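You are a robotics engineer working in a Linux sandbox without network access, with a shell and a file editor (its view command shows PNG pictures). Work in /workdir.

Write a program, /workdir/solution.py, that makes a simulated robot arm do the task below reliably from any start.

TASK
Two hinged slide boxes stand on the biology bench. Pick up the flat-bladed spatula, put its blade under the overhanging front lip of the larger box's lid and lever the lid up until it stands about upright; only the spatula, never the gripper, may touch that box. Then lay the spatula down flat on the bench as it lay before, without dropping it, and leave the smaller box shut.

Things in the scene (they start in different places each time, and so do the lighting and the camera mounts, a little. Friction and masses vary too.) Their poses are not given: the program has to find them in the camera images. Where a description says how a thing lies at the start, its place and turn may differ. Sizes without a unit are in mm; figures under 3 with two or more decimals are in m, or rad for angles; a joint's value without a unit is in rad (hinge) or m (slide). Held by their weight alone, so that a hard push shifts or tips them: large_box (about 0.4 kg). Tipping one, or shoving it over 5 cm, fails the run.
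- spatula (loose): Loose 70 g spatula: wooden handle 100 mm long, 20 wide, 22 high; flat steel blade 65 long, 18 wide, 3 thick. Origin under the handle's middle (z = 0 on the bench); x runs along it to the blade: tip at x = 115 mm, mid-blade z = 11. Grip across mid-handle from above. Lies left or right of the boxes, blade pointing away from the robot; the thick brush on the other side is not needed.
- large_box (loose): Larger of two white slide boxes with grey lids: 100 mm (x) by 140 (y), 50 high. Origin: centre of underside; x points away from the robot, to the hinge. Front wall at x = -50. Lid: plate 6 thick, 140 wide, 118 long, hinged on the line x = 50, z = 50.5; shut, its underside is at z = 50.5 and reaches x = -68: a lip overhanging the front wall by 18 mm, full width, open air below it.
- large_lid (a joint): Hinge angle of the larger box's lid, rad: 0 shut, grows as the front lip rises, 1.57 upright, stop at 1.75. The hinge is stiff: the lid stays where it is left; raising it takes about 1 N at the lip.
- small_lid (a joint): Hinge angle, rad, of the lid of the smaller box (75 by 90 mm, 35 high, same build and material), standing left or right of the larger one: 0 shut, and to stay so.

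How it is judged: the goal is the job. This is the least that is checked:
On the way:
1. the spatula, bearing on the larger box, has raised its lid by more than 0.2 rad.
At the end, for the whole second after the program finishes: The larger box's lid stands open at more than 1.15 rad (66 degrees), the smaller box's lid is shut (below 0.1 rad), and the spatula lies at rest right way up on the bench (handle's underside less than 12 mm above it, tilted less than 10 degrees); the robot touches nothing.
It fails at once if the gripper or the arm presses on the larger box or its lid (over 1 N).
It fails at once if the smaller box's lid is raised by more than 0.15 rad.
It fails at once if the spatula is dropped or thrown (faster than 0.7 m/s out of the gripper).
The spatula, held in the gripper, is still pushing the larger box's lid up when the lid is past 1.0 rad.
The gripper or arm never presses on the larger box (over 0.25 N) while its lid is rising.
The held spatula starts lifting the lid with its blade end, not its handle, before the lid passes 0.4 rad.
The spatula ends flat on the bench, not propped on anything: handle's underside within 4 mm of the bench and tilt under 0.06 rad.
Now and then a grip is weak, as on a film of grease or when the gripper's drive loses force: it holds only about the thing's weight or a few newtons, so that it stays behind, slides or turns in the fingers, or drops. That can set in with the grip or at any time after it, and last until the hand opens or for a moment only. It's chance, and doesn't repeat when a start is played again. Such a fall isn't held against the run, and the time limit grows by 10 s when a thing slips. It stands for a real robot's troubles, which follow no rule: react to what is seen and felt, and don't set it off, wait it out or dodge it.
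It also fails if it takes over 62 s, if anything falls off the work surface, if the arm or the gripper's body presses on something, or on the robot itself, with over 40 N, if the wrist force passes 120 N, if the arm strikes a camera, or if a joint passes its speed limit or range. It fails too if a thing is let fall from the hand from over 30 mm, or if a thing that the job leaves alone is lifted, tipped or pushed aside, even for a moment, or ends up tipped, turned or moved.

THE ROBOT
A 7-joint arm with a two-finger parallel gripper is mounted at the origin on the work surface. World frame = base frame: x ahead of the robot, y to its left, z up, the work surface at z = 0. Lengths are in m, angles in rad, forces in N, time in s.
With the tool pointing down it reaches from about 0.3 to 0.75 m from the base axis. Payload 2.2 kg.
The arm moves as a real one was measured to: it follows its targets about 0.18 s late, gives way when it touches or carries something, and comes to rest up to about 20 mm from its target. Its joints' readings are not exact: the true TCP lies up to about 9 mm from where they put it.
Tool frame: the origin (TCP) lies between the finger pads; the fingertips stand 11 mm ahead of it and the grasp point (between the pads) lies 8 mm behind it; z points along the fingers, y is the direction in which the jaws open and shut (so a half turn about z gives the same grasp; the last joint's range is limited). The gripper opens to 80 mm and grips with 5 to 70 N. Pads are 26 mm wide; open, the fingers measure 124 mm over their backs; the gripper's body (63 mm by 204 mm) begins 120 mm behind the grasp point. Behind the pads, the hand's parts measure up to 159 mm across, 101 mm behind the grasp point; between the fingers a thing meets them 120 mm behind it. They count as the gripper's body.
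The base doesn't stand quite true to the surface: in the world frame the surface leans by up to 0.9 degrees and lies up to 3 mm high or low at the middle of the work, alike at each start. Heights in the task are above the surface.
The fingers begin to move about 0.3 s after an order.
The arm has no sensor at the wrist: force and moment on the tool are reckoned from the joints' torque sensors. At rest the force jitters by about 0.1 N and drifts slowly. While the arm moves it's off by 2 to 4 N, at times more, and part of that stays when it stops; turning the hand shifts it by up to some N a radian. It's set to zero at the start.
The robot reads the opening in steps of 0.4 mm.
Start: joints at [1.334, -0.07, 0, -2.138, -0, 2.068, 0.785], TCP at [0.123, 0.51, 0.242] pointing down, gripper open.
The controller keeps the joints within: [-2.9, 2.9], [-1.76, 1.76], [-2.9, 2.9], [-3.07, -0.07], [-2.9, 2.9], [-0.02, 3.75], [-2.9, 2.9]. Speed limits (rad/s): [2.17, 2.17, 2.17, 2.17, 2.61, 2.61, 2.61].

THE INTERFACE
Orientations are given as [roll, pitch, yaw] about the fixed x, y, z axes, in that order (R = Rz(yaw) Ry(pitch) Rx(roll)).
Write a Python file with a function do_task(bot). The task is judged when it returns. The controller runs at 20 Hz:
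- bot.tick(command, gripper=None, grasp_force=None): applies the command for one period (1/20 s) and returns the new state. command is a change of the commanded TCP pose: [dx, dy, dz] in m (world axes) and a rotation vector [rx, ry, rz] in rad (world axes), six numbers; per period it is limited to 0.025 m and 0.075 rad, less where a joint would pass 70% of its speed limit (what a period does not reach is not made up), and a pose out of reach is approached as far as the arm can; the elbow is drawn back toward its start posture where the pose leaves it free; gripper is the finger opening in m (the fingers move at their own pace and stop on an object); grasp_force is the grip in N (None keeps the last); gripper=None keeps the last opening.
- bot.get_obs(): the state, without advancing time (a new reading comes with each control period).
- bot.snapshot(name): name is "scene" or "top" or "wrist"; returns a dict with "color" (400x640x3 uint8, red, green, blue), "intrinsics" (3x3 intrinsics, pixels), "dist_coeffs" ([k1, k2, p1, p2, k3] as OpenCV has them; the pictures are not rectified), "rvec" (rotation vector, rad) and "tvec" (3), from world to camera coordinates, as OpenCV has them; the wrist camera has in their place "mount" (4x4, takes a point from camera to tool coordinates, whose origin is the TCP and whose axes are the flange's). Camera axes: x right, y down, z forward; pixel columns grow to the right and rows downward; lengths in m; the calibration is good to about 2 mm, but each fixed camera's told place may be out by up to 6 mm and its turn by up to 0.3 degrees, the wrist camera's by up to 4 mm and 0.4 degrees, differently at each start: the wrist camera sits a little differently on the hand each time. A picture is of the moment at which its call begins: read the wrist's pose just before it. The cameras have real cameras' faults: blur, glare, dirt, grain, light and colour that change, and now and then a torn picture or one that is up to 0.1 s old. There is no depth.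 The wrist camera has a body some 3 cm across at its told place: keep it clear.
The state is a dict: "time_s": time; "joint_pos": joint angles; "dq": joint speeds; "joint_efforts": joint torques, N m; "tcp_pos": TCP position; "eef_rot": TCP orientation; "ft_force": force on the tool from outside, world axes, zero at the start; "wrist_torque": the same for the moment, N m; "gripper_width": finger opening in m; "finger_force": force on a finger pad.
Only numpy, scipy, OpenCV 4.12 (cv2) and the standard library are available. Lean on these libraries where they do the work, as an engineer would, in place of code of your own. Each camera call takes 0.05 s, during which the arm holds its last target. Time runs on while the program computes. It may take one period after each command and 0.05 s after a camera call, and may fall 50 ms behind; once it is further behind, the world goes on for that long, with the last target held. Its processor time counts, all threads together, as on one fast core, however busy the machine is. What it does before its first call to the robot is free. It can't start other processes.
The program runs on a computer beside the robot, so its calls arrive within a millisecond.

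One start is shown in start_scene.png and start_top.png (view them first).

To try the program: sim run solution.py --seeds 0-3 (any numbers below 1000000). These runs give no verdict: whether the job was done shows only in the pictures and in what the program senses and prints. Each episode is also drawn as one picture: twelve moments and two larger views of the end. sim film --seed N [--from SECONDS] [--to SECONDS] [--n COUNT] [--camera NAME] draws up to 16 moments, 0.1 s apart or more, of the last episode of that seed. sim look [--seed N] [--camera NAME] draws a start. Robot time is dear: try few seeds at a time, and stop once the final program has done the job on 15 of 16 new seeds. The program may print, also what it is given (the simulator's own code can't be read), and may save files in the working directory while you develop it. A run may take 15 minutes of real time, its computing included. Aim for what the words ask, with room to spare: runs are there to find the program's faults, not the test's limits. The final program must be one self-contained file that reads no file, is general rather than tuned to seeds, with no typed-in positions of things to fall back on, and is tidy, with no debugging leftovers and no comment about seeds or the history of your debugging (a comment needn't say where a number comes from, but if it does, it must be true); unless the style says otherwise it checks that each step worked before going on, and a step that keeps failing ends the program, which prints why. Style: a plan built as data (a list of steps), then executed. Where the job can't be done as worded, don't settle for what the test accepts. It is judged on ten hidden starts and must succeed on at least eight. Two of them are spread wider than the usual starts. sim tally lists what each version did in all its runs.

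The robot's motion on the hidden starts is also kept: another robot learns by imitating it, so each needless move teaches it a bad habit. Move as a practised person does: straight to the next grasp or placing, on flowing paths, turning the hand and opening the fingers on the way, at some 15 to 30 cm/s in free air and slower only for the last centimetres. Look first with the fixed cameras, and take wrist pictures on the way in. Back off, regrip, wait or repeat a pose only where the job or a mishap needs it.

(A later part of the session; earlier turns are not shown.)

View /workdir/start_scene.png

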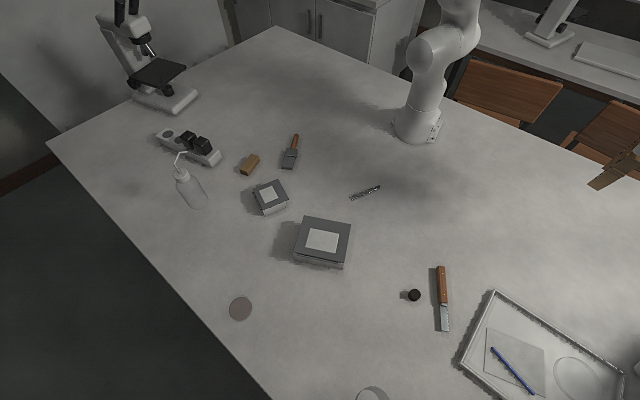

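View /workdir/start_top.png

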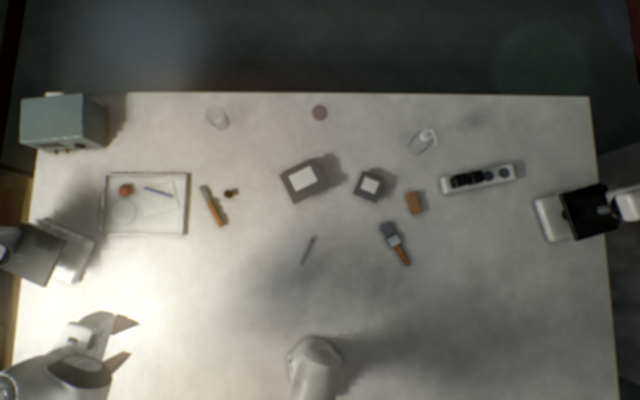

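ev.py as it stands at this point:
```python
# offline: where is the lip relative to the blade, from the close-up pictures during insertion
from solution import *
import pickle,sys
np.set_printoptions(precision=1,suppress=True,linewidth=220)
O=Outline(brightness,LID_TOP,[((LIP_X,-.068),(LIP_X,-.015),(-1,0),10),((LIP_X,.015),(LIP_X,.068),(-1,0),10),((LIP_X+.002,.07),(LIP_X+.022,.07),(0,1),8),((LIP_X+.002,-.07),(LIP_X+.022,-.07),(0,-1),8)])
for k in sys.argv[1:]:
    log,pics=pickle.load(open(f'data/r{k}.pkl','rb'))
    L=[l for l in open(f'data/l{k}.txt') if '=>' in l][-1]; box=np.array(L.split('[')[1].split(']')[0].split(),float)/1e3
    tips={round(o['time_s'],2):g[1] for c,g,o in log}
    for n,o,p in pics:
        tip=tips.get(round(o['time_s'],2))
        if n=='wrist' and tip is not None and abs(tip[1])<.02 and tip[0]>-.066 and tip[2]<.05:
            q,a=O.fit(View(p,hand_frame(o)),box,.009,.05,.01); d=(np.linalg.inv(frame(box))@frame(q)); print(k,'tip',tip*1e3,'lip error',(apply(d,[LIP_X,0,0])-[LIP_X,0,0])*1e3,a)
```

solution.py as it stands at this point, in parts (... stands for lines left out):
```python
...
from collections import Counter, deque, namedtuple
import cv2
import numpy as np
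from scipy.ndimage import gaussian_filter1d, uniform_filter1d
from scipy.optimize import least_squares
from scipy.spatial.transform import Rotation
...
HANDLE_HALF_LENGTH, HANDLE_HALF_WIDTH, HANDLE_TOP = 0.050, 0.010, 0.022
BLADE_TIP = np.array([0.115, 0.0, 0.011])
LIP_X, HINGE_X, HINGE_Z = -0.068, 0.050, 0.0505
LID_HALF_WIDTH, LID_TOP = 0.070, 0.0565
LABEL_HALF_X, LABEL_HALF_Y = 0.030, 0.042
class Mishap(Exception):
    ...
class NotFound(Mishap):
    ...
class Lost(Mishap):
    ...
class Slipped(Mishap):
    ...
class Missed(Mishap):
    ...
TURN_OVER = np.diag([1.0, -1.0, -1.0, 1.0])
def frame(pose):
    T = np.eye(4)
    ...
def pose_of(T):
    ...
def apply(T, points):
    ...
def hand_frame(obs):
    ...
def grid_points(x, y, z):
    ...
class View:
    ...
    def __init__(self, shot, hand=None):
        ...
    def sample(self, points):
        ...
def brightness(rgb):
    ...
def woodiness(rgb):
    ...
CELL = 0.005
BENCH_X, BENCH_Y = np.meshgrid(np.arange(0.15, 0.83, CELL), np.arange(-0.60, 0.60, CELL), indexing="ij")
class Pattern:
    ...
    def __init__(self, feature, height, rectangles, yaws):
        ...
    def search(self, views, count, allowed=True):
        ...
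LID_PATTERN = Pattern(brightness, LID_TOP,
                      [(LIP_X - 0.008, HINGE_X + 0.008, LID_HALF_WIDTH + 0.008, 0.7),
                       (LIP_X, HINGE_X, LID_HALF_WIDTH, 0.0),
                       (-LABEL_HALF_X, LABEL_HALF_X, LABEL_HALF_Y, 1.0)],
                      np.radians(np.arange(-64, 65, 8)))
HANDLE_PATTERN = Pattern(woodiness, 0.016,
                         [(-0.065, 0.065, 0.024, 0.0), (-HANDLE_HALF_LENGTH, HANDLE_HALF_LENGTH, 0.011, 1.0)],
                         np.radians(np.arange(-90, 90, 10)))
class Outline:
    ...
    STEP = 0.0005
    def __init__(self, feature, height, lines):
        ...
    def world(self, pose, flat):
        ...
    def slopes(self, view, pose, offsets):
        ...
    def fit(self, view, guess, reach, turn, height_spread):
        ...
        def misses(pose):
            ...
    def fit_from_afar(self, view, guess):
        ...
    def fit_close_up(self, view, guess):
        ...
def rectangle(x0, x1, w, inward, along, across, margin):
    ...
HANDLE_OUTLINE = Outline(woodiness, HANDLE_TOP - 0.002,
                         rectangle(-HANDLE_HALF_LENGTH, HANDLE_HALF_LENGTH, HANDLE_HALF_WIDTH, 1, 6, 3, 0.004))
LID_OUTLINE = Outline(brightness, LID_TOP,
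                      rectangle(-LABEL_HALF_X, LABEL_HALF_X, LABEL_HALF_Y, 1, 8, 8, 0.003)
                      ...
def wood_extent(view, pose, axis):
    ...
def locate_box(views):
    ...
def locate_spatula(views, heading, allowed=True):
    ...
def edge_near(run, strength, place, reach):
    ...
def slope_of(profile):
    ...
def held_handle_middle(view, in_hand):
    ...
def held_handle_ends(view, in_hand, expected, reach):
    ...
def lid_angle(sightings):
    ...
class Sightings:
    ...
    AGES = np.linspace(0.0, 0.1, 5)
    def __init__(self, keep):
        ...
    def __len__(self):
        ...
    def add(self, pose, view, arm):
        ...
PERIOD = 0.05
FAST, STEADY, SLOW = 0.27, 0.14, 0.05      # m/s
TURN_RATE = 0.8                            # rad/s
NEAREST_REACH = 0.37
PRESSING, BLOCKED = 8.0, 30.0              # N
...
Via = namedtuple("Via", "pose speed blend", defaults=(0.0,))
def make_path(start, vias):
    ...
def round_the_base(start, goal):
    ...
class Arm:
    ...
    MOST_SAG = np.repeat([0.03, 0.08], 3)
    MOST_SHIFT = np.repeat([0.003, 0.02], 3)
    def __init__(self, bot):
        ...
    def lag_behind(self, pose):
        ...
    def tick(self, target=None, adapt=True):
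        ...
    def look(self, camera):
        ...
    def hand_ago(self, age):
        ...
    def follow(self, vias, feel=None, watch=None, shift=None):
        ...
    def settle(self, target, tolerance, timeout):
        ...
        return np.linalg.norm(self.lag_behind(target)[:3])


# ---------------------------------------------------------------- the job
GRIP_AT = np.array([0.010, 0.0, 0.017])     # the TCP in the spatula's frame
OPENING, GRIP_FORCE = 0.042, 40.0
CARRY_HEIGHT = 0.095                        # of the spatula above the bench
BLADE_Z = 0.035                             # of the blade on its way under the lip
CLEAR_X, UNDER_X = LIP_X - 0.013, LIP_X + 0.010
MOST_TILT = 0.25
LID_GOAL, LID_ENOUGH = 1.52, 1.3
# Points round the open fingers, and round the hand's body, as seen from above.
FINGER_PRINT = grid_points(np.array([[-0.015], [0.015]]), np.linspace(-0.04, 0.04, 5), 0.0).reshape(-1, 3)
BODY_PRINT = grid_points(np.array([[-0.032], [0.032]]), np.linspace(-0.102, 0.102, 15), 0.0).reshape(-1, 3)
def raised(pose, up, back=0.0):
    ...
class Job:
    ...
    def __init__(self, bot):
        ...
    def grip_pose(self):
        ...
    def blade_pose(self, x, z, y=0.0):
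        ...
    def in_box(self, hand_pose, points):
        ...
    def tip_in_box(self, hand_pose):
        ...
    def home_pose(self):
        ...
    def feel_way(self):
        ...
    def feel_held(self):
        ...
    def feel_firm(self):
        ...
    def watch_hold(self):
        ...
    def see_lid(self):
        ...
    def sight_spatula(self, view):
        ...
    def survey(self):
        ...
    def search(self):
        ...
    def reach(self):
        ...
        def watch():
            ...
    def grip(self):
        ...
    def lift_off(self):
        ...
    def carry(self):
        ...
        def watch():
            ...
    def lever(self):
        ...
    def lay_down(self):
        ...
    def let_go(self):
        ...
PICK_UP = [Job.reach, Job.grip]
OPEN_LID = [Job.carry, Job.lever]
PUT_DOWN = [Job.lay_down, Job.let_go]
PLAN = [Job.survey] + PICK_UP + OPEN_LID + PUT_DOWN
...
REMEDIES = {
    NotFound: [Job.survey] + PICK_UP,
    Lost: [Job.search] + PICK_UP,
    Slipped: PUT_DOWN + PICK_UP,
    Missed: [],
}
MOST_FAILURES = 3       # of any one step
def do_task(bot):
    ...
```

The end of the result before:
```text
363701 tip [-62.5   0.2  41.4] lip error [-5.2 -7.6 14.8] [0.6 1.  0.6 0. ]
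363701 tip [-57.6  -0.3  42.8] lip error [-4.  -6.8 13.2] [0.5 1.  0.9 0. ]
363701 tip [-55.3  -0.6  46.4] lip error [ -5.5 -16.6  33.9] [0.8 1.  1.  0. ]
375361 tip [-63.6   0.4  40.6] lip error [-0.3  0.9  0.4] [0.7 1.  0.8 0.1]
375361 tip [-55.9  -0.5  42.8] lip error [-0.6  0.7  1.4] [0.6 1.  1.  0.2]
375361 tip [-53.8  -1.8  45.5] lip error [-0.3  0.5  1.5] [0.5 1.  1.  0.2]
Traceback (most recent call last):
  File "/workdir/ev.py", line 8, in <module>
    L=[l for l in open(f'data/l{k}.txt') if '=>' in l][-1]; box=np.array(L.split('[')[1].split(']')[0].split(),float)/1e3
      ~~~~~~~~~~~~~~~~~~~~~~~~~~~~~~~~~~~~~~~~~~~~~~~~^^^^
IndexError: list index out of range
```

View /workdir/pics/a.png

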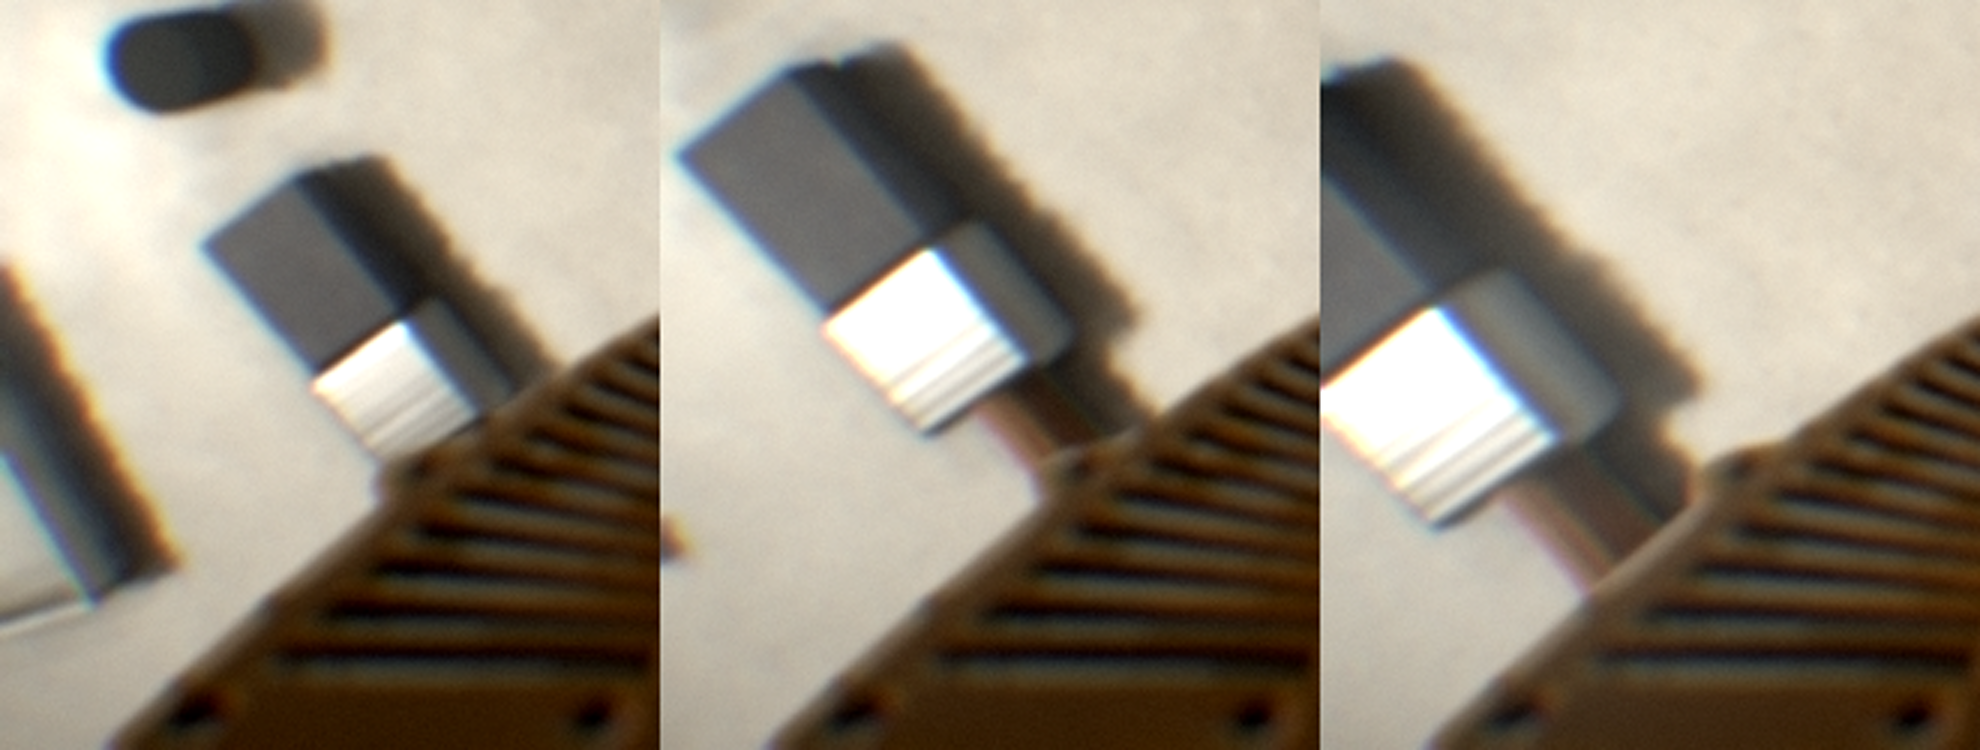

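```bash
cd /workdir; sed -i 's/BLADE_Z = 0.035/BLADE_Z = 0.036/' solution.py; cat solution.py rec.py > dev.py; sim run dev.py --seeds 4-9 | grep -v drawn;  python3 ev.py 325303 395984 347645 374932 357672 374995; for k in 325303 395984 347645 374932 357672 374995; do echo $k; grep -B1 '=>' data/l$k.txt | tail -8|grep fit; grep ends data/l$k.txt | tr -d '[]' | awk '{printf "%s/%s ",$3,$4}'; echo; done
```

```text
seed 4: ran (18.63 s, 0.18 s of it while the program computed)
  peaks (forces smoothed over 0.04 s; joint_speed as a share of its limit): {'wrist_N': 9.97, 'joint_speed': 0.51}
  printed:
    the lid stands at 1.45 rad
    done: the lid is open and the spatula lies on the bench
    rec 325303 q4min -2.82 box [ 0.637  0.11   0.003 -0.285] deepest -55.3 z at lip 39.0
seed 5: ran (17.11 s, 0.26 s of it while the program computed)
  peaks (forces smoothed over 0.04 s; joint_speed as a share of its limit): {'wrist_N': 3.33, 'joint_speed': 0.36}
  printed:
    the lid stands at 1.55 rad
    done: the lid is open and the spatula lies on the bench
    rec 395984 q4min -2.64 box [ 0.65  -0.135  0.006 -0.31 ] deepest -55.3 z at lip 39.6
seed 6: ran (27.13 s, 0.23 s of it while the program computed)
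  peaks (forces smoothed over 0.04 s; joint_speed as a share of its limit): {'wrist_N': 4.97, 'joint_speed': 0.39}
  printed:
    5.7 s, carry: the fingers have lost their force
    11.0 s, carry: the fingers have lost their force
    the lid stands at 1.45 rad
    done: the lid is open and the spatula lies on the bench
    rec 347645 q4min -2.70 box [ 0.665 -0.011  0.009 -0.075] deepest -53.7 z at lip 39.9
seed 7: ran (17.18 s, 0.18 s of it while the program computed)
  peaks (forces smoothed over 0.04 s; joint_speed as a share of its limit): {'wrist_N': 5.52, 'joint_speed': 0.36}
  printed:
    the lid stands at 1.55 rad
    done: the lid is open and the spatula lies on the bench
    rec 374932 q4min -2.84 box [ 0.579 -0.117  0.007 -0.377] deepest -53.7 z at lip 39.0
seed 8: ran (16.27 s, 0.12 s of it while the program computed)
  peaks (forces smoothed over 0.04 s; joint_speed as a share of its limit): {'wrist_N': 2.26, 'joint_speed': 0.37}
  printed:
    the lid stands at 1.60 rad
    done: the lid is open and the spatula lies on the bench
    rec 357672 q4min -2.66 box [0.653 0.092 0.007 0.003] deepest -54.9 z at lip 39.9
seed 9: ran (18.82 s, 0.17 s of it while the program computed)
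  peaks (forces smoothed over 0.04 s; joint_speed as a share of its limit): {'wrist_N': 2.76, 'joint_speed': 0.38}
  printed:
    the lid stands at 1.50 rad
    done: the lid is open and the spatula lies on the bench
    rec 374995 q4min -2.70 box [ 0.614 -0.033  0.006  0.376] deepest -55.6 z at lip 39.0
6 run
325303 tip [-65.3  -1.3  39.6] lip error [ 0.9 -1.3 -1.2] [0.8 1.  0.6 0.6]
325303 tip [-59.   -0.5  40.9] lip error [ 0.9 -1.2 -1.2] [0.9 1.  1.  0.9]
325303 tip [-55.9   1.6  43. ] lip error [ 0.8 -1.2 -0.5] [0.9 1.  1.  1. ]
325303 tip [-55.8   3.1  44.2] lip error [ 0.9 -1.3  0.7] [0.9 1.  1.  1. ]
325303 tip [-55.3   4.   48.1] lip error [ 1.3 -1.   4.5] [1. 1. 1. 1.]
395984 tip [-65.7   0.   40. ] lip error [-3.5  1.8 -1.4] [0.3 1.  0.6 0.6]
395984 tip [-60.4  -0.2  40.7] lip error [-3.   1.9 -1.3] [0.3 1.  0.9 0.9]
395984 tip [-57.6   0.4  43. ] lip error [-0.5  1.  -0.6] [0.2 1.  1.  0.9]
395984 tip [-56.4   1.1  44.9] lip error [-0.2  0.9  0.4] [0.2 1.  1.  1. ]
395984 tip [-55.3   1.8  48.3] lip error [-1.   1.2  3.4] [0.4 1.  1.  1. ]
347645 tip [-65.9   0.2  40.2] lip error [ 2.2 -1.1 -1.7] [1.  1.  0.4 0.4]
347645 tip [-59.4   0.3  40.5] lip error [ 2.2 -1.2 -1.6] [1.  1.  0.8 0.8]
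347645 tip [-56.8   0.1  41.8] lip error [ 2.3 -1.2 -0.9] [1.  1.  0.9 0.9]
347645 tip [-55.4   0.2  44.1] lip error [ 2.5 -1.3  1.4] [1. 1. 1. 1.]
347645 tip [-53.7   0.1  48.9] lip error [ 3.3 -2.4  3.4] [1. 1. 0. 1.]
374932 tip [-66.   -0.1  39.2] lip error [ 1.4  1.6 -1.4] [1.  1.  0.6 0.6]
374932 tip [-59.1  -0.4  40. ] lip error [ 1.3  1.5 -1.2] [1. 1. 1. 1.]
374932 tip [-56.    0.2  41.3] lip error [1.3 1.6 0.1] [1. 1. 1. 1.]
374932 tip [-54.8   0.5  43. ] lip error [1.3 1.5 1.8] [1. 1. 1. 1.]
374932 tip [-53.7   1.2  47.4] lip error [ 2.4 -0.3  0.9] [1. 1. 0. 1.]
357672 tip [-64.9   0.3  40.4] lip error [ 2.   0.8 -1.9] [0.9 1.  0.5 0.5]
357672 tip [-59.2  -0.1  40.9] lip error [ 1.7  0.8 -1.9] [0.9 1.  0.8 0.5]
357672 tip [-57.2   0.3  42.6] lip error [ 1.9  0.7 -1.3] [1.  1.  0.9 0.6]
357672 tip [-56.5   0.8  44.2] lip error [2.  0.7 0.3] [0.9 1.  1.  0.6]
357672 tip [-54.9   1.8  48.3] lip error [2.3 0.6 4.6] [0.9 1.  1.  0.6]
374995 tip [-60.4  -1.   39.6] lip error [-8.8 -5.8 11.6] [1.  0.7 0.9 0. ]
374995 tip [-57.2  -0.7  42. ] lip error [-8.7 -7.4 14.7] [0.9 0.8 1.  0. ]
374995 tip [-55.9  -1.3  44.2] lip error [-7.5 -2.5  5.6] [1.  0.7 1.  0. ]
374995 tip [-55.6  -1.6  48.1] lip error [-7.6 -4.5 13.3] [1.  0.8 1.  0. ]
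325303
  7.83 fit_close_up [ 636.8  109.8    3.  -284.4] [0.6 0.6 0.8 0.  0.9 0.7 0.4] hand [462. 142. 150.]
  7.98 fit_close_up [ 636.6  109.1    2.4 -289.7] [0.6 0.5 0.5 0.  0.8 0.6 0.6] hand [466. 152. 136.]
  8.13 fit_close_up [ 636.4  108.5    2.6 -292.6] [1.  0.1 0.1 0.  0.8 0.4 0.3] hand [465. 153. 119.]
-49.3/52. -51.3/50. -51.3/50. -51.3/50. -51.3/50. -51.2/50. -51.2/50. -51.2/50. -51.2/50. -51.2/50. -51.3/50. -51.3/50. -51.2/50. -51.2/50. -51.2/50.1 -51.3/50.1 -51.3/50.1 -51.2/50.1 -51.3/50. -51.3/50. -51.2/50. -51.2/50. -51.2/49.9 -51.2/49.9 -51.2/49.9 -51.2/49.9 -51.2/49.9 -51.2/49.9 -51.2/49.9 -51.2/49.9 -51.1/49.9 -51.3/49.9 -51.3/50. -51.3/50. -51.3/50. -51.3/50. -51.3/50. -51.4/50. -51.4/50. -51.4/50. -51.4/50. -52.1/50. -53.4/50.6 -53.3/50.5 -53.3/50.5 -53.2/50.5 
395984
  6.61 fit_close_up [ 650.4 -133.6    5.7 -301.9] [0.6 0.5 0.5 0.  0.2 0.6 0.6] hand [486. -74. 142.]
  6.76 fit_close_up [ 650.8 -133.3    4.7 -301. ] [1.  0.2 0.2 0.  0.2 0.4 0.3] hand [481. -75. 129.]
  6.91 fit_close_up [ 643.2 -135.2    3.1 -391.9] [0.5 0.  0.  0.  0.6 0.2 0.3] hand [475. -74. 112.]
-53.1/49.4 -52.5/50. -52.6/50. -52.5/49.9 -52.4/49.9 -52.2/49.9 -52.2/49.8 -52.3/49.7 -52.4/49.6 -52.4/49.6 -52.3/49.5 -52.2/49.6 -52./49.5 -51.9/49.5 -51.7/49.3 -51.6/49.3 -52./49.4 -51.4/49.3 -51.4/49.4 -51.3/49.4 -51.3/49.5 -51.3/49.6 -51.3/49.6 -51.2/49.8 -51.2/49.7 -51.1/49.8 -51.2/49.7 -51.2/49.8 -51.1/49.7 -51./49.6 -51./49.7 -51./49.6 -51.1/49.7 -51.1/49.8 -51.1/49.7 -51.1/49.7 -51.1/49.7 -51.2/49.7 -51.1/49.6 -51.2/49.7 -51.2/49.7 -51.2/49.7 -51./49.6 -51./49.6 -51./49.7 -50.9/49.6 
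347645
 16.93 fit_close_up [664.6 -11.1  10.2 -72.2] [1.  0.2 0.1 0.  0.9 0.5 0.4] hand [474. -15. 147.]
 17.08 fit_close_up [664.6 -11.4   8.9 -75.3] [0.6 0.4 0.2 0.  0.9 0.5 0.5] hand [481.  -3. 144.]
 17.23 fit_close_up [664.2 -12.1   8.9 -79.7] [1.  0.1 0.1 0.  0.8 0.4 0.4] hand [481.  -1. 129.]
-51.4/50. -51.4/50. -51.4/50.1 -51.4/50. -51.9/50.1 -52./50. -52.1/49.9 -52./49.6 -51.5/50.1 -51.5/50. -51.6/50.1 -51.5/49.9 -51.6/50.1 -51.5/50.1 -51.9/49.7 -52.2/50.2 -52.2/50.1 -52.4/50.2 -52.4/50. -52.3/49.8 -52.4/49.7 -52.3/49.6 -52.2/49.5 -52.3/49.5 -52.2/49.6 -52.2/49.5 -52.3/49.8 -52.3/49.6 -52.2/49.7 -52.1/49.7 -52./49.6 -52.1/49.7 -52.2/49.6 -52.3/49.7 -52.4/49.7 -52.5/49.7 -52.5/50. -52.5/49.8 -52.6/49.8 -52.6/49.8 -52.6/49.8 -52.6/49.8 -52.4/49.8 -52.4/49.8 -52.6/49.7 -52.6/49.9 -52.4/49.4 -52.3/49.5 -52.3/49.6 -52.1/49.6 
374932
  6.43 fit_close_up [ 579.  -117.1    7.1 -377.4] [0.8 0.4 0.4 0.  0.9 0.5 0.6] hand [420. -32. 147.]
  6.58 fit_close_up [ 578.9 -116.1    7.3 -375.3] [0.8 0.5 0.5 0.  0.9 0.6 0.6] hand [417. -48. 143.]
  6.73 fit_close_up [ 578.9 -115.7    7.  -376.5] [1.  0.2 0.2 0.  0.8 0.5 0.5] hand [414. -48. 134.]
-52.6/49.7 -52.3/50. -52.3/50. -52.3/50. -52.3/50. -52.2/50. -52.3/50.1 -52.3/50.2 -52.4/50.1 -52.4/50.2 -52.5/50.1 -52.5/50.1 -52.5/50.1 -52.5/50. -52.6/50. -52.5/50. -52.5/49.9 -52.6/49.9 -52.5/49.8 -52.4/49.9 -52.4/49.9 -52.4/49.8 -52.4/49.8 -52.4/49.8 -52.4/49.7 -52.3/49.6 -52.3/49.7 -52.3/49.6 -52.4/49.6 -52.3/49.6 -52.4/49.7 -52.4/49.7 -52.4/49.7 -52.4/49.7 -52.4/49.7 -52.4/49.7 -52.4/49.7 -52.4/49.7 -52.5/49.7 -52.4/49.7 -52.4/49.7 -52.4/49.7 -52.4/49.7 -52.4/49.6 -52.4/49.6 -52.4/49.6 
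357672
  5.88 fit_close_up [652.3  89.7  10.2   2.6] [1.  0.2 0.2 0.  0.9 0.4 0. ] hand [465. 106. 144.]
  6.03 fit_close_up [653.2  91.8   6.4   4.5] [0.6 0.4 0.4 0.  0.8 0.5 0. ] hand [473.  91. 142.]
  6.17 fit_close_up [652.6  91.7   7.1   1.6] [1.  0.2 0.2 0.  0.9 0.4 0. ] hand [473.  88. 131.]
-49.9/50.6 -50.5/50. -50.5/50. -50.5/50. -50.5/50. -50.4/50. -50.4/50.1 -50.4/50.2 -50.6/50.1 -50.8/50.1 -50.8/50.1 -50.7/50.1 -50.8/50. -50.7/50. -50.7/50. -50.7/50. -50.6/50. -50.6/50. -50.5/49.9 -50.5/49.9 -50.5/49.9 -50.6/49.9 -50.5/49.9 -50.5/49.9 -50.5/49.9 -50.4/49.9 -50.5/49.9 -50.5/49.9 -50.6/49.9 -50.5/49.9 -50.5/49.9 -50.6/49.9 -50.6/49.9 -50.6/49.9 -50.6/49.9 -50.6/49.9 -50.6/49.8 -50.6/49.8 -50.6/49.8 -50.6/49.8 -50.6/49.8 -50.7/49.8 -50.8/49.8 -50.8/49.8 -50.8/49.7 
374995
  8.47 fit_close_up [614.4 -32.7   6.9 375.8] [0.6 0.6 0.5 0.  0.1 0.5 0. ] hand [ 462. -110.  146.]
  8.62 fit_close_up [613.9 -34.2   7.4 359.2] [0.6 0.6 0.6 0.  0.1 0.5 0. ] hand [456. -96. 142.]
  8.78 fit_close_up [614.7 -34.6   6.4 348.2] [1.  0.2 0.4 0.  0.1 0.5 0. ] hand [448. -95. 131.]
-52.1/48.9 -50.9/50. -51./50. -51.1/50. -51./50. -50.9/50. -50.9/50. -51./50. -51./50. -51.1/49.9 -51.2/50.1 -51.2/50.2 -51.2/50.2 -51.3/50.3 -51.2/50.4 -51.1/50.4 -51./50.4 -51./50.4 -51./50.4 -51./50.5 -51.1/50.4 -51.1/50.5 -51.1/50.5 -51./50.4 -51./50.5 -51./50.4 -51.1/50.5 -51.1/50.5 -51.1/50.5 -51./50.5 -51.1/50.5 -51.1/50.5 -51.1/50.5 -51.1/50.6 -51.3/50.6 -51.4/50.5 -51.4/50.6 -51.4/50.5 -51.4/50.5 -51.4/50.5 -51.5/50.5 -51.5/50.5 -51.5/50.5 -51.4/50.5
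```

```bash
cd /workdir; cat > t7.py <<'E'
from solution import *
import pickle,re
np.set_printoptions(precision=3,suppress=True,linewidth=220)
K="363701 375361 325303 395984 347645 374932 357672 374995".split()
for k in K:
    P=[]
    for l in open(f'data/l{k}.txt'):
        if 'middle' in l: break
        m=re.findall(r'\[(.*?)\]',l)
        if 'fit_close' in l and len(m[1].split())==4 and min(map(float,m[1].split()))>.4: P.append((float(m[2].split()[2]),float(m[0].split()[2]),float(m[0].split()[0])))
    print(k,[(int(a),b) for a,b,c in P])
ims=[]
for k in K:
    log,pics=pickle.load(open(f'data/r{k}.pkl','rb'))
    t=[o['time_s'] for c,g,o in log if g[1] is not None][0]
    F=[o['ft_force'][2] for c,g,o in log if t-1.2<o['time_s']<t+.3]; print(k,np.round(F,1))
    n,o,p=[q for q in pics if q[0]=='wrist' and q[1]['time_s']<t][-1]; v=View(p,hand_frame(o))
    X,Y=np.meshgrid(np.arange(.125,-.075,-.00025),np.arange(.02,-.02,-.00025),indexing='ij')
    im=np.clip(np.nan_to_num(v.sample(apply(v.hand,grid_points(X,Y,0.005))))*190,0,255).astype(np.uint8); ims.append(im)
cv2.imwrite('pics/a.png',np.hstack(ims)[...,::-1])
log,pics=pickle.load(open(f'data/r325303.pkl','rb'))
for c,g,o in log[::2]:
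    if o['time_s']>9: print('%.2f'%o['time_s'],o['tcp_pos'],g[1],o['ft_force'].round(1),round(o['gripper_width'],4),round(o['finger_force'],1))
E
python3 t7.py
```

View /workdir/pics/a.png

```text
363701 [(139, -1.8), (114, 0.1), (91, 1.4), (69, 2.6), (48, 3.5)]
375361 [(180, -2.5), (163, -15.3), (100, -0.4), (75, 0.2), (57, 1.0), (40, 1.6)]
325303 [(142, -5.8), (123, -5.3), (103, -4.6), (83, -3.6), (65, -2.6), (48, -1.8), (35, -1.1)]
395984 [(176, -2.7), (161, -2.1), (144, -4.5), (124, -10.8), (104, 0.2), (86, -0.6), (70, -3.3), (54, 0.8), (41, -3.5), (33, -2.0)]
347645 [(171, 2.6), (160, 2.0), (145, 0.1), (127, 1.0), (109, 1.4), (92, 1.6), (75, 1.8), (57, -2.0), (43, 2.8)]
374932 [(173, -3.5), (160, -5.6), (143, -6.4), (122, -5.9), (101, -5.1), (82, -4.1), (66, -3.4), (50, -5.8), (36, -1.6)]
357672 [(187, -1.1), (177, -3.2), (163, -4.7), (142, -4.7), (118, -4.1), (95, -12.1), (77, -9.7), (59, -7.8), (44, -1.3), (33, -0.9)]
374995 [(143, 0.9), (125, 2.8), (106, 2.6), (90, -2.9), (74, 3.8), (59, 4.6), (44, 5.0)]
363701 [-0.  -0.6 -0.9 -1.  -0.5  0.3  0.5  0.3  0.3  0.2  0.3  0.3  0.3  0.3  0.1 -0.   0.1  0.2  0.1  0.3  0.5  3.2  4.9  4.4  3.6 -0.2 -1. ]
375361 [-1.5 -0.5  0.1  0.2 -0.4 -0.3 -0.6 -1.  -0.7 -0.8 -0.5 -0.6 -0.5 -0.7 -0.5 -0.4 -0.4 -0.6 -0.7 -0.8 -0.   1.5  0.8 -0.3 -0.6 -0.5]
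325303 [ 0.5  0.3  0.2  0.1  0.7  0.7  0.2  1.   6.5 11.   9.7 10.3 10.3  9.5  9.6  9.7  7.9  4.3  3.5  3.5  4.4  8.7  9.8  9.9  8.3  6.4]
395984 [ 0.8  0.5  1.1  0.8  0.2 -0.2 -0.7 -0.4  0.2 -0.1  0.3  0.1  0.2  0.8  1.7  2.1  2.2  2.4  2.5  2.2  3.1  3.7  3.8  2.7  1.9]
347645 [ 0.4  0.9  0.   1.  -0.3  0.6  1.1  0.7  0.7  0.4  0.7  0.5  0.6  0.8  0.6  0.8  0.5  0.4  0.2  0.3  3.7  5.7  2.3  1.1  1. ]
374932 [ 0.8  0.1 -0.1 -0.2  0.8  0.7  0.5  0.7  0.2  0.5  3.2  3.6  4.2  4.8  5.   4.8  4.4  4.1  4.3  4.8  4.6  5.1  5.1  3.4  2.8]
357672 [ 0.8  0.7  0.2 -0.1  0.2  0.2  0.8  0.8  0.8  0.9  0.8  0.5  0.6  0.8  0.6  0.7  0.6  0.2  0.3  0.3  0.9  1.8  1.8  2.1  2.3]
374995 [-0.8 -0.7 -0.3  0.1 -0.2 -0.4  1.2  2.2  1.6  0.9  0.9  1.3  1.   0.9  0.6  0.5 -0.2 -0.2 -0.4 -0.1 -0.4 -1.1 -0.6 -0.6 -1.9 -2. ]
9.08 [0.458 0.162 0.046] [-0.082 -0.     0.033] [ 2.2  3.9 -0.2] 0.018 40.0
9.23 [0.459 0.162 0.046] [-0.081  0.     0.033] [2.1 4.4 0.6] 0.018 40.0
9.38 [0.461 0.161 0.047] [-0.079  0.     0.034] [ 1.1  4.4 -0.2] 0.018 40.0
9.53 [0.465 0.159 0.048] [-0.075 -0.     0.036] [ 1.   4.8 -0. ] 0.018 40.0
9.68 [0.471 0.156 0.05 ] [-0.068 -0.001  0.039] [ 2.1  4.4 -0.6] 0.018 40.0
9.83 [0.478 0.154 0.051] [-0.061 -0.001  0.04 ] [ 2.3  3.9 -1.3] 0.018 40.0
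9.98 [0.483 0.155 0.053] [-0.056  0.001  0.042] [ 2.3  3.9 -1.6] 0.018 40.0
10.13 [0.484 0.156 0.055] [-0.056  0.003  0.044] [ 1.1  3.9 -2.2] 0.018 40.0
10.28 [0.484 0.158 0.058] [-0.056  0.004  0.046] [ 0.6  4.  -2.2] 0.018 40.0
10.43 [0.486 0.157 0.066] [-0.054  0.004  0.054] [-0.   4.2 -2.2] 0.018 40.0
10.58 [0.489 0.156 0.08 ] [-0.051  0.003  0.068] [ 1.2  5.1 -2.5] 0.018 40.0
10.73 [0.494 0.153 0.096] [-0.045  0.002  0.084] [ 0.8  4.9 -2.7] 0.018 40.0
10.88 [0.5   0.15  0.109] [-0.039  0.001  0.098] [ 1.   6.1 -1.7] 0.018 40.0
11.03 [0.506 0.147 0.12 ] [-0.032 -0.     0.109] [ 1.3  4.8 -1.4] 0.018 40.0
11.18 [0.513 0.144 0.129] [-0.024 -0.001  0.118] [ 0.9  5.1 -1.8] 0.018 40.0
11.33 [0.521 0.141 0.139] [-0.016 -0.002  0.128] [ 0.7  4.8 -1.6] 0.018 40.0
11.48 [0.529 0.137 0.149] [-0.007 -0.003  0.139] [ 0.6  5.5 -2. ] 0.018 40.0
11.63 [0.539 0.134 0.157] [ 0.004 -0.004  0.147] [ 1.3  5.3 -2. ] 0.0172 40.0
11.78 [0.55  0.131 0.161] [ 0.015 -0.003  0.15 ] [ 0.9  5.2 -0.7] 0.0172 40.0
11.93 [0.562 0.129 0.161] [ 0.027 -0.002  0.15 ] [ 1.   4.7 -0.3] 0.0172 40.0
12.08 [0.573 0.127 0.16 ] [ 0.038 -0.     0.149] [ 1.7  4.4 -1. ] 0.0172 40.0
12.23 [0.579 0.127 0.158] [0.044 0.001 0.147] [ 1.2  5.5 -1. ] 0.0172 40.0
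12.43 [0.581 0.128 0.158] [0.045 0.002 0.146] [ 1.2  5.2 -0.4] 0.0172 40.0
12.53 [0.581 0.127 0.158] [0.046 0.002 0.146] [ 1.3  6.  -0.7] 0.0172 40.0
12.63 [0.58  0.124 0.157] [ 0.046 -0.002  0.145] [2.8 7.1 0.6] 0.0172 40.0
12.73 [0.574 0.114 0.154] [ 0.042 -0.013  0.141] [ 3.7  5.5 -0.8] 0.0172 40.0
12.83 [0.562 0.1   0.152] [ 0.035 -0.029  0.138] [ 3.8  5.3 -1.6] 0.0172 40.0
12.93 [0.547 0.085 0.151] [ 0.025 -0.048  0.137] [2.  4.9 0.1] 0.0172 40.0
13.03 [0.53  0.07  0.151] [ 0.013 -0.067  0.137] [ 2.1  5.  -1.2] 0.0172 40.0
13.13 [0.513 0.054 0.151] [ 0.001 -0.087  0.138] [ 2.5  5.6 -0.2] 0.0172 40.0
13.23 [0.495 0.037 0.15 ] [-0.011 -0.107  0.137] [ 2.   5.7 -0. ] 0.0172 40.0
13.33 [0.479 0.017 0.148] [-0.021 -0.128  0.136] [ 1.8  6.  -0.4] 0.0172 40.0
13.43 [ 0.465 -0.005  0.145] [-0.029 -0.151  0.133] [ 1.2  6.2 -1.5] 0.0172 40.0
13.53 [ 0.453 -0.029  0.141] [-0.034 -0.174  0.129] [ 1.5  5.1 -1. ] 0.0172 40.0
13.63 [ 0.442 -0.053  0.137] [-0.038 -0.196  0.125] [ 1.5  6.5 -0.6] 0.0172 40.0
13.73 [ 0.432 -0.077  0.133] [-0.041 -0.217  0.121] [ 2.4  4.7 -0.6] 0.0172 40.0
13.83 [ 0.423 -0.099  0.13 ] [-0.045 -0.238  0.118] [ 2.3  5.4 -0.3] 0.0172 40.0
13.93 [ 0.414 -0.123  0.127] [-0.048 -0.259  0.115] [ 1.9  4.7 -0.8] 0.0172 40.0
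14.03 [ 0.405 -0.147  0.124] [-0.051 -0.28   0.113] [1.4 3.9 0.1] 0.0172 40.0
14.13 [ 0.395 -0.171  0.122] [-0.056 -0.302  0.111] [ 1.3  4.6 -0.4] 0.0172 40.0
14.23 [ 0.385 -0.192  0.119] [-0.06  -0.322  0.109] [ 0.5  4.4 -0.2] 0.0172 40.0
14.33 [ 0.378 -0.21   0.114] [-0.063 -0.337  0.104] [0.2 3.2 0.6] 0.0172 40.0
14.43 [ 0.374 -0.221  0.103] [-0.064 -0.348  0.094] [1.  3.1 0.7] 0.0172 40.0
14.53 [ 0.374 -0.227  0.088] [-0.064 -0.352  0.078] [0.5 3.2 1.3] 0.0172 40.0
14.63 [ 0.374 -0.228  0.071] [-0.064 -0.352  0.06 ] [1.2 4.  0.6] 0.0172 40.0
14.73 [ 0.375 -0.227  0.053] [-0.063 -0.35   0.042] [ 0.8  3.5 -1. ] 0.0172 40.0
14.83 [ 0.377 -0.226  0.039] [-0.062 -0.349  0.027] [ 0.4  4.  -0.1] 0.0172 40.0
14.93 [ 0.379 -0.227  0.03 ] [-0.06  -0.349  0.017] [ 1.1  3.3 -0.6] 0.0172 40.0
15.03 [ 0.381 -0.23   0.025] [-0.057 -0.351  0.012] [ 0.9  2.8 -1. ] 0.0172 40.0
15.13 [ 0.383 -0.232  0.022] [-0.054 -0.353  0.009] [ 1.4  2.6 -0.6] 0.0172 40.0
15.23 [ 0.385 -0.234  0.021] [-0.052 -0.354  0.009] [0.2 3.8 1.9] 0.0172 40.0
15.33 [ 0.386 -0.234  0.021] [-0.05  -0.354  0.009] [ 0.8  3.4 -0.4] 0.0172 40.0
15.43 [ 0.387 -0.234  0.021] [-0.05  -0.354  0.009] [0.2 3.6 0.8] 0.0172 40.0
15.53 [ 0.387 -0.234  0.021] [-0.05  -0.354  0.009] [0.2 3.5 1.2] 0.0172 40.0
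15.63 [ 0.387 -0.234  0.021] [-0.05  -0.354  0.009] [0.1 3.5 1.9] 0.0172 40.0
15.73 [ 0.387 -0.234  0.02 ] None [0.  3.5 2.3] 0.0172 40.0
15.83 [ 0.388 -0.234  0.02 ] None [-0.4  3.5  2.9] 0.0172 40.0
15.93 [ 0.388 -0.234  0.02 ] None [-0.2  3.5  2.8] 0.0172 40.0
16.03 [ 0.388 -0.234  0.02 ] None [0.7 3.2 0.9] 0.0236 0.0
16.13 [ 0.387 -0.233  0.018] None [0.4 3.3 0.5] 0.0329 0.0
16.23 [ 0.387 -0.233  0.017] None [-1.1  4.5  1.6] 0.0404 0.8
16.33 [ 0.388 -0.232  0.017] None [-1.8  3.4  1.8] 0.0419 0.9
16.43 [ 0.388 -0.232  0.018] None [-0.9  3.2 -0.3] 0.0419 0.1
16.53 [ 0.39  -0.234  0.023] None [ 1.1  4.2 -1.9] 0.0419 0.0
16.63 [ 0.392 -0.236  0.034] None [ 0.8  4.  -2.1] 0.0419 0.0
16.73 [ 0.393 -0.237  0.05 ] None [ 0.9  3.9 -1.2] 0.0419 0.0
16.83 [ 0.393 -0.237  0.068] None [ 0.3  3.1 -0.2] 0.0419 0.0
16.93 [ 0.392 -0.236  0.083] None [0.3 3.  0.4] 0.0419 0.0
17.03 [ 0.392 -0.235  0.094] None [0.8 4.  0.4] 0.0419 0.0
17.13 [ 0.391 -0.235  0.098] None [0.1 4.1 0.5] 0.0419 0.0
```

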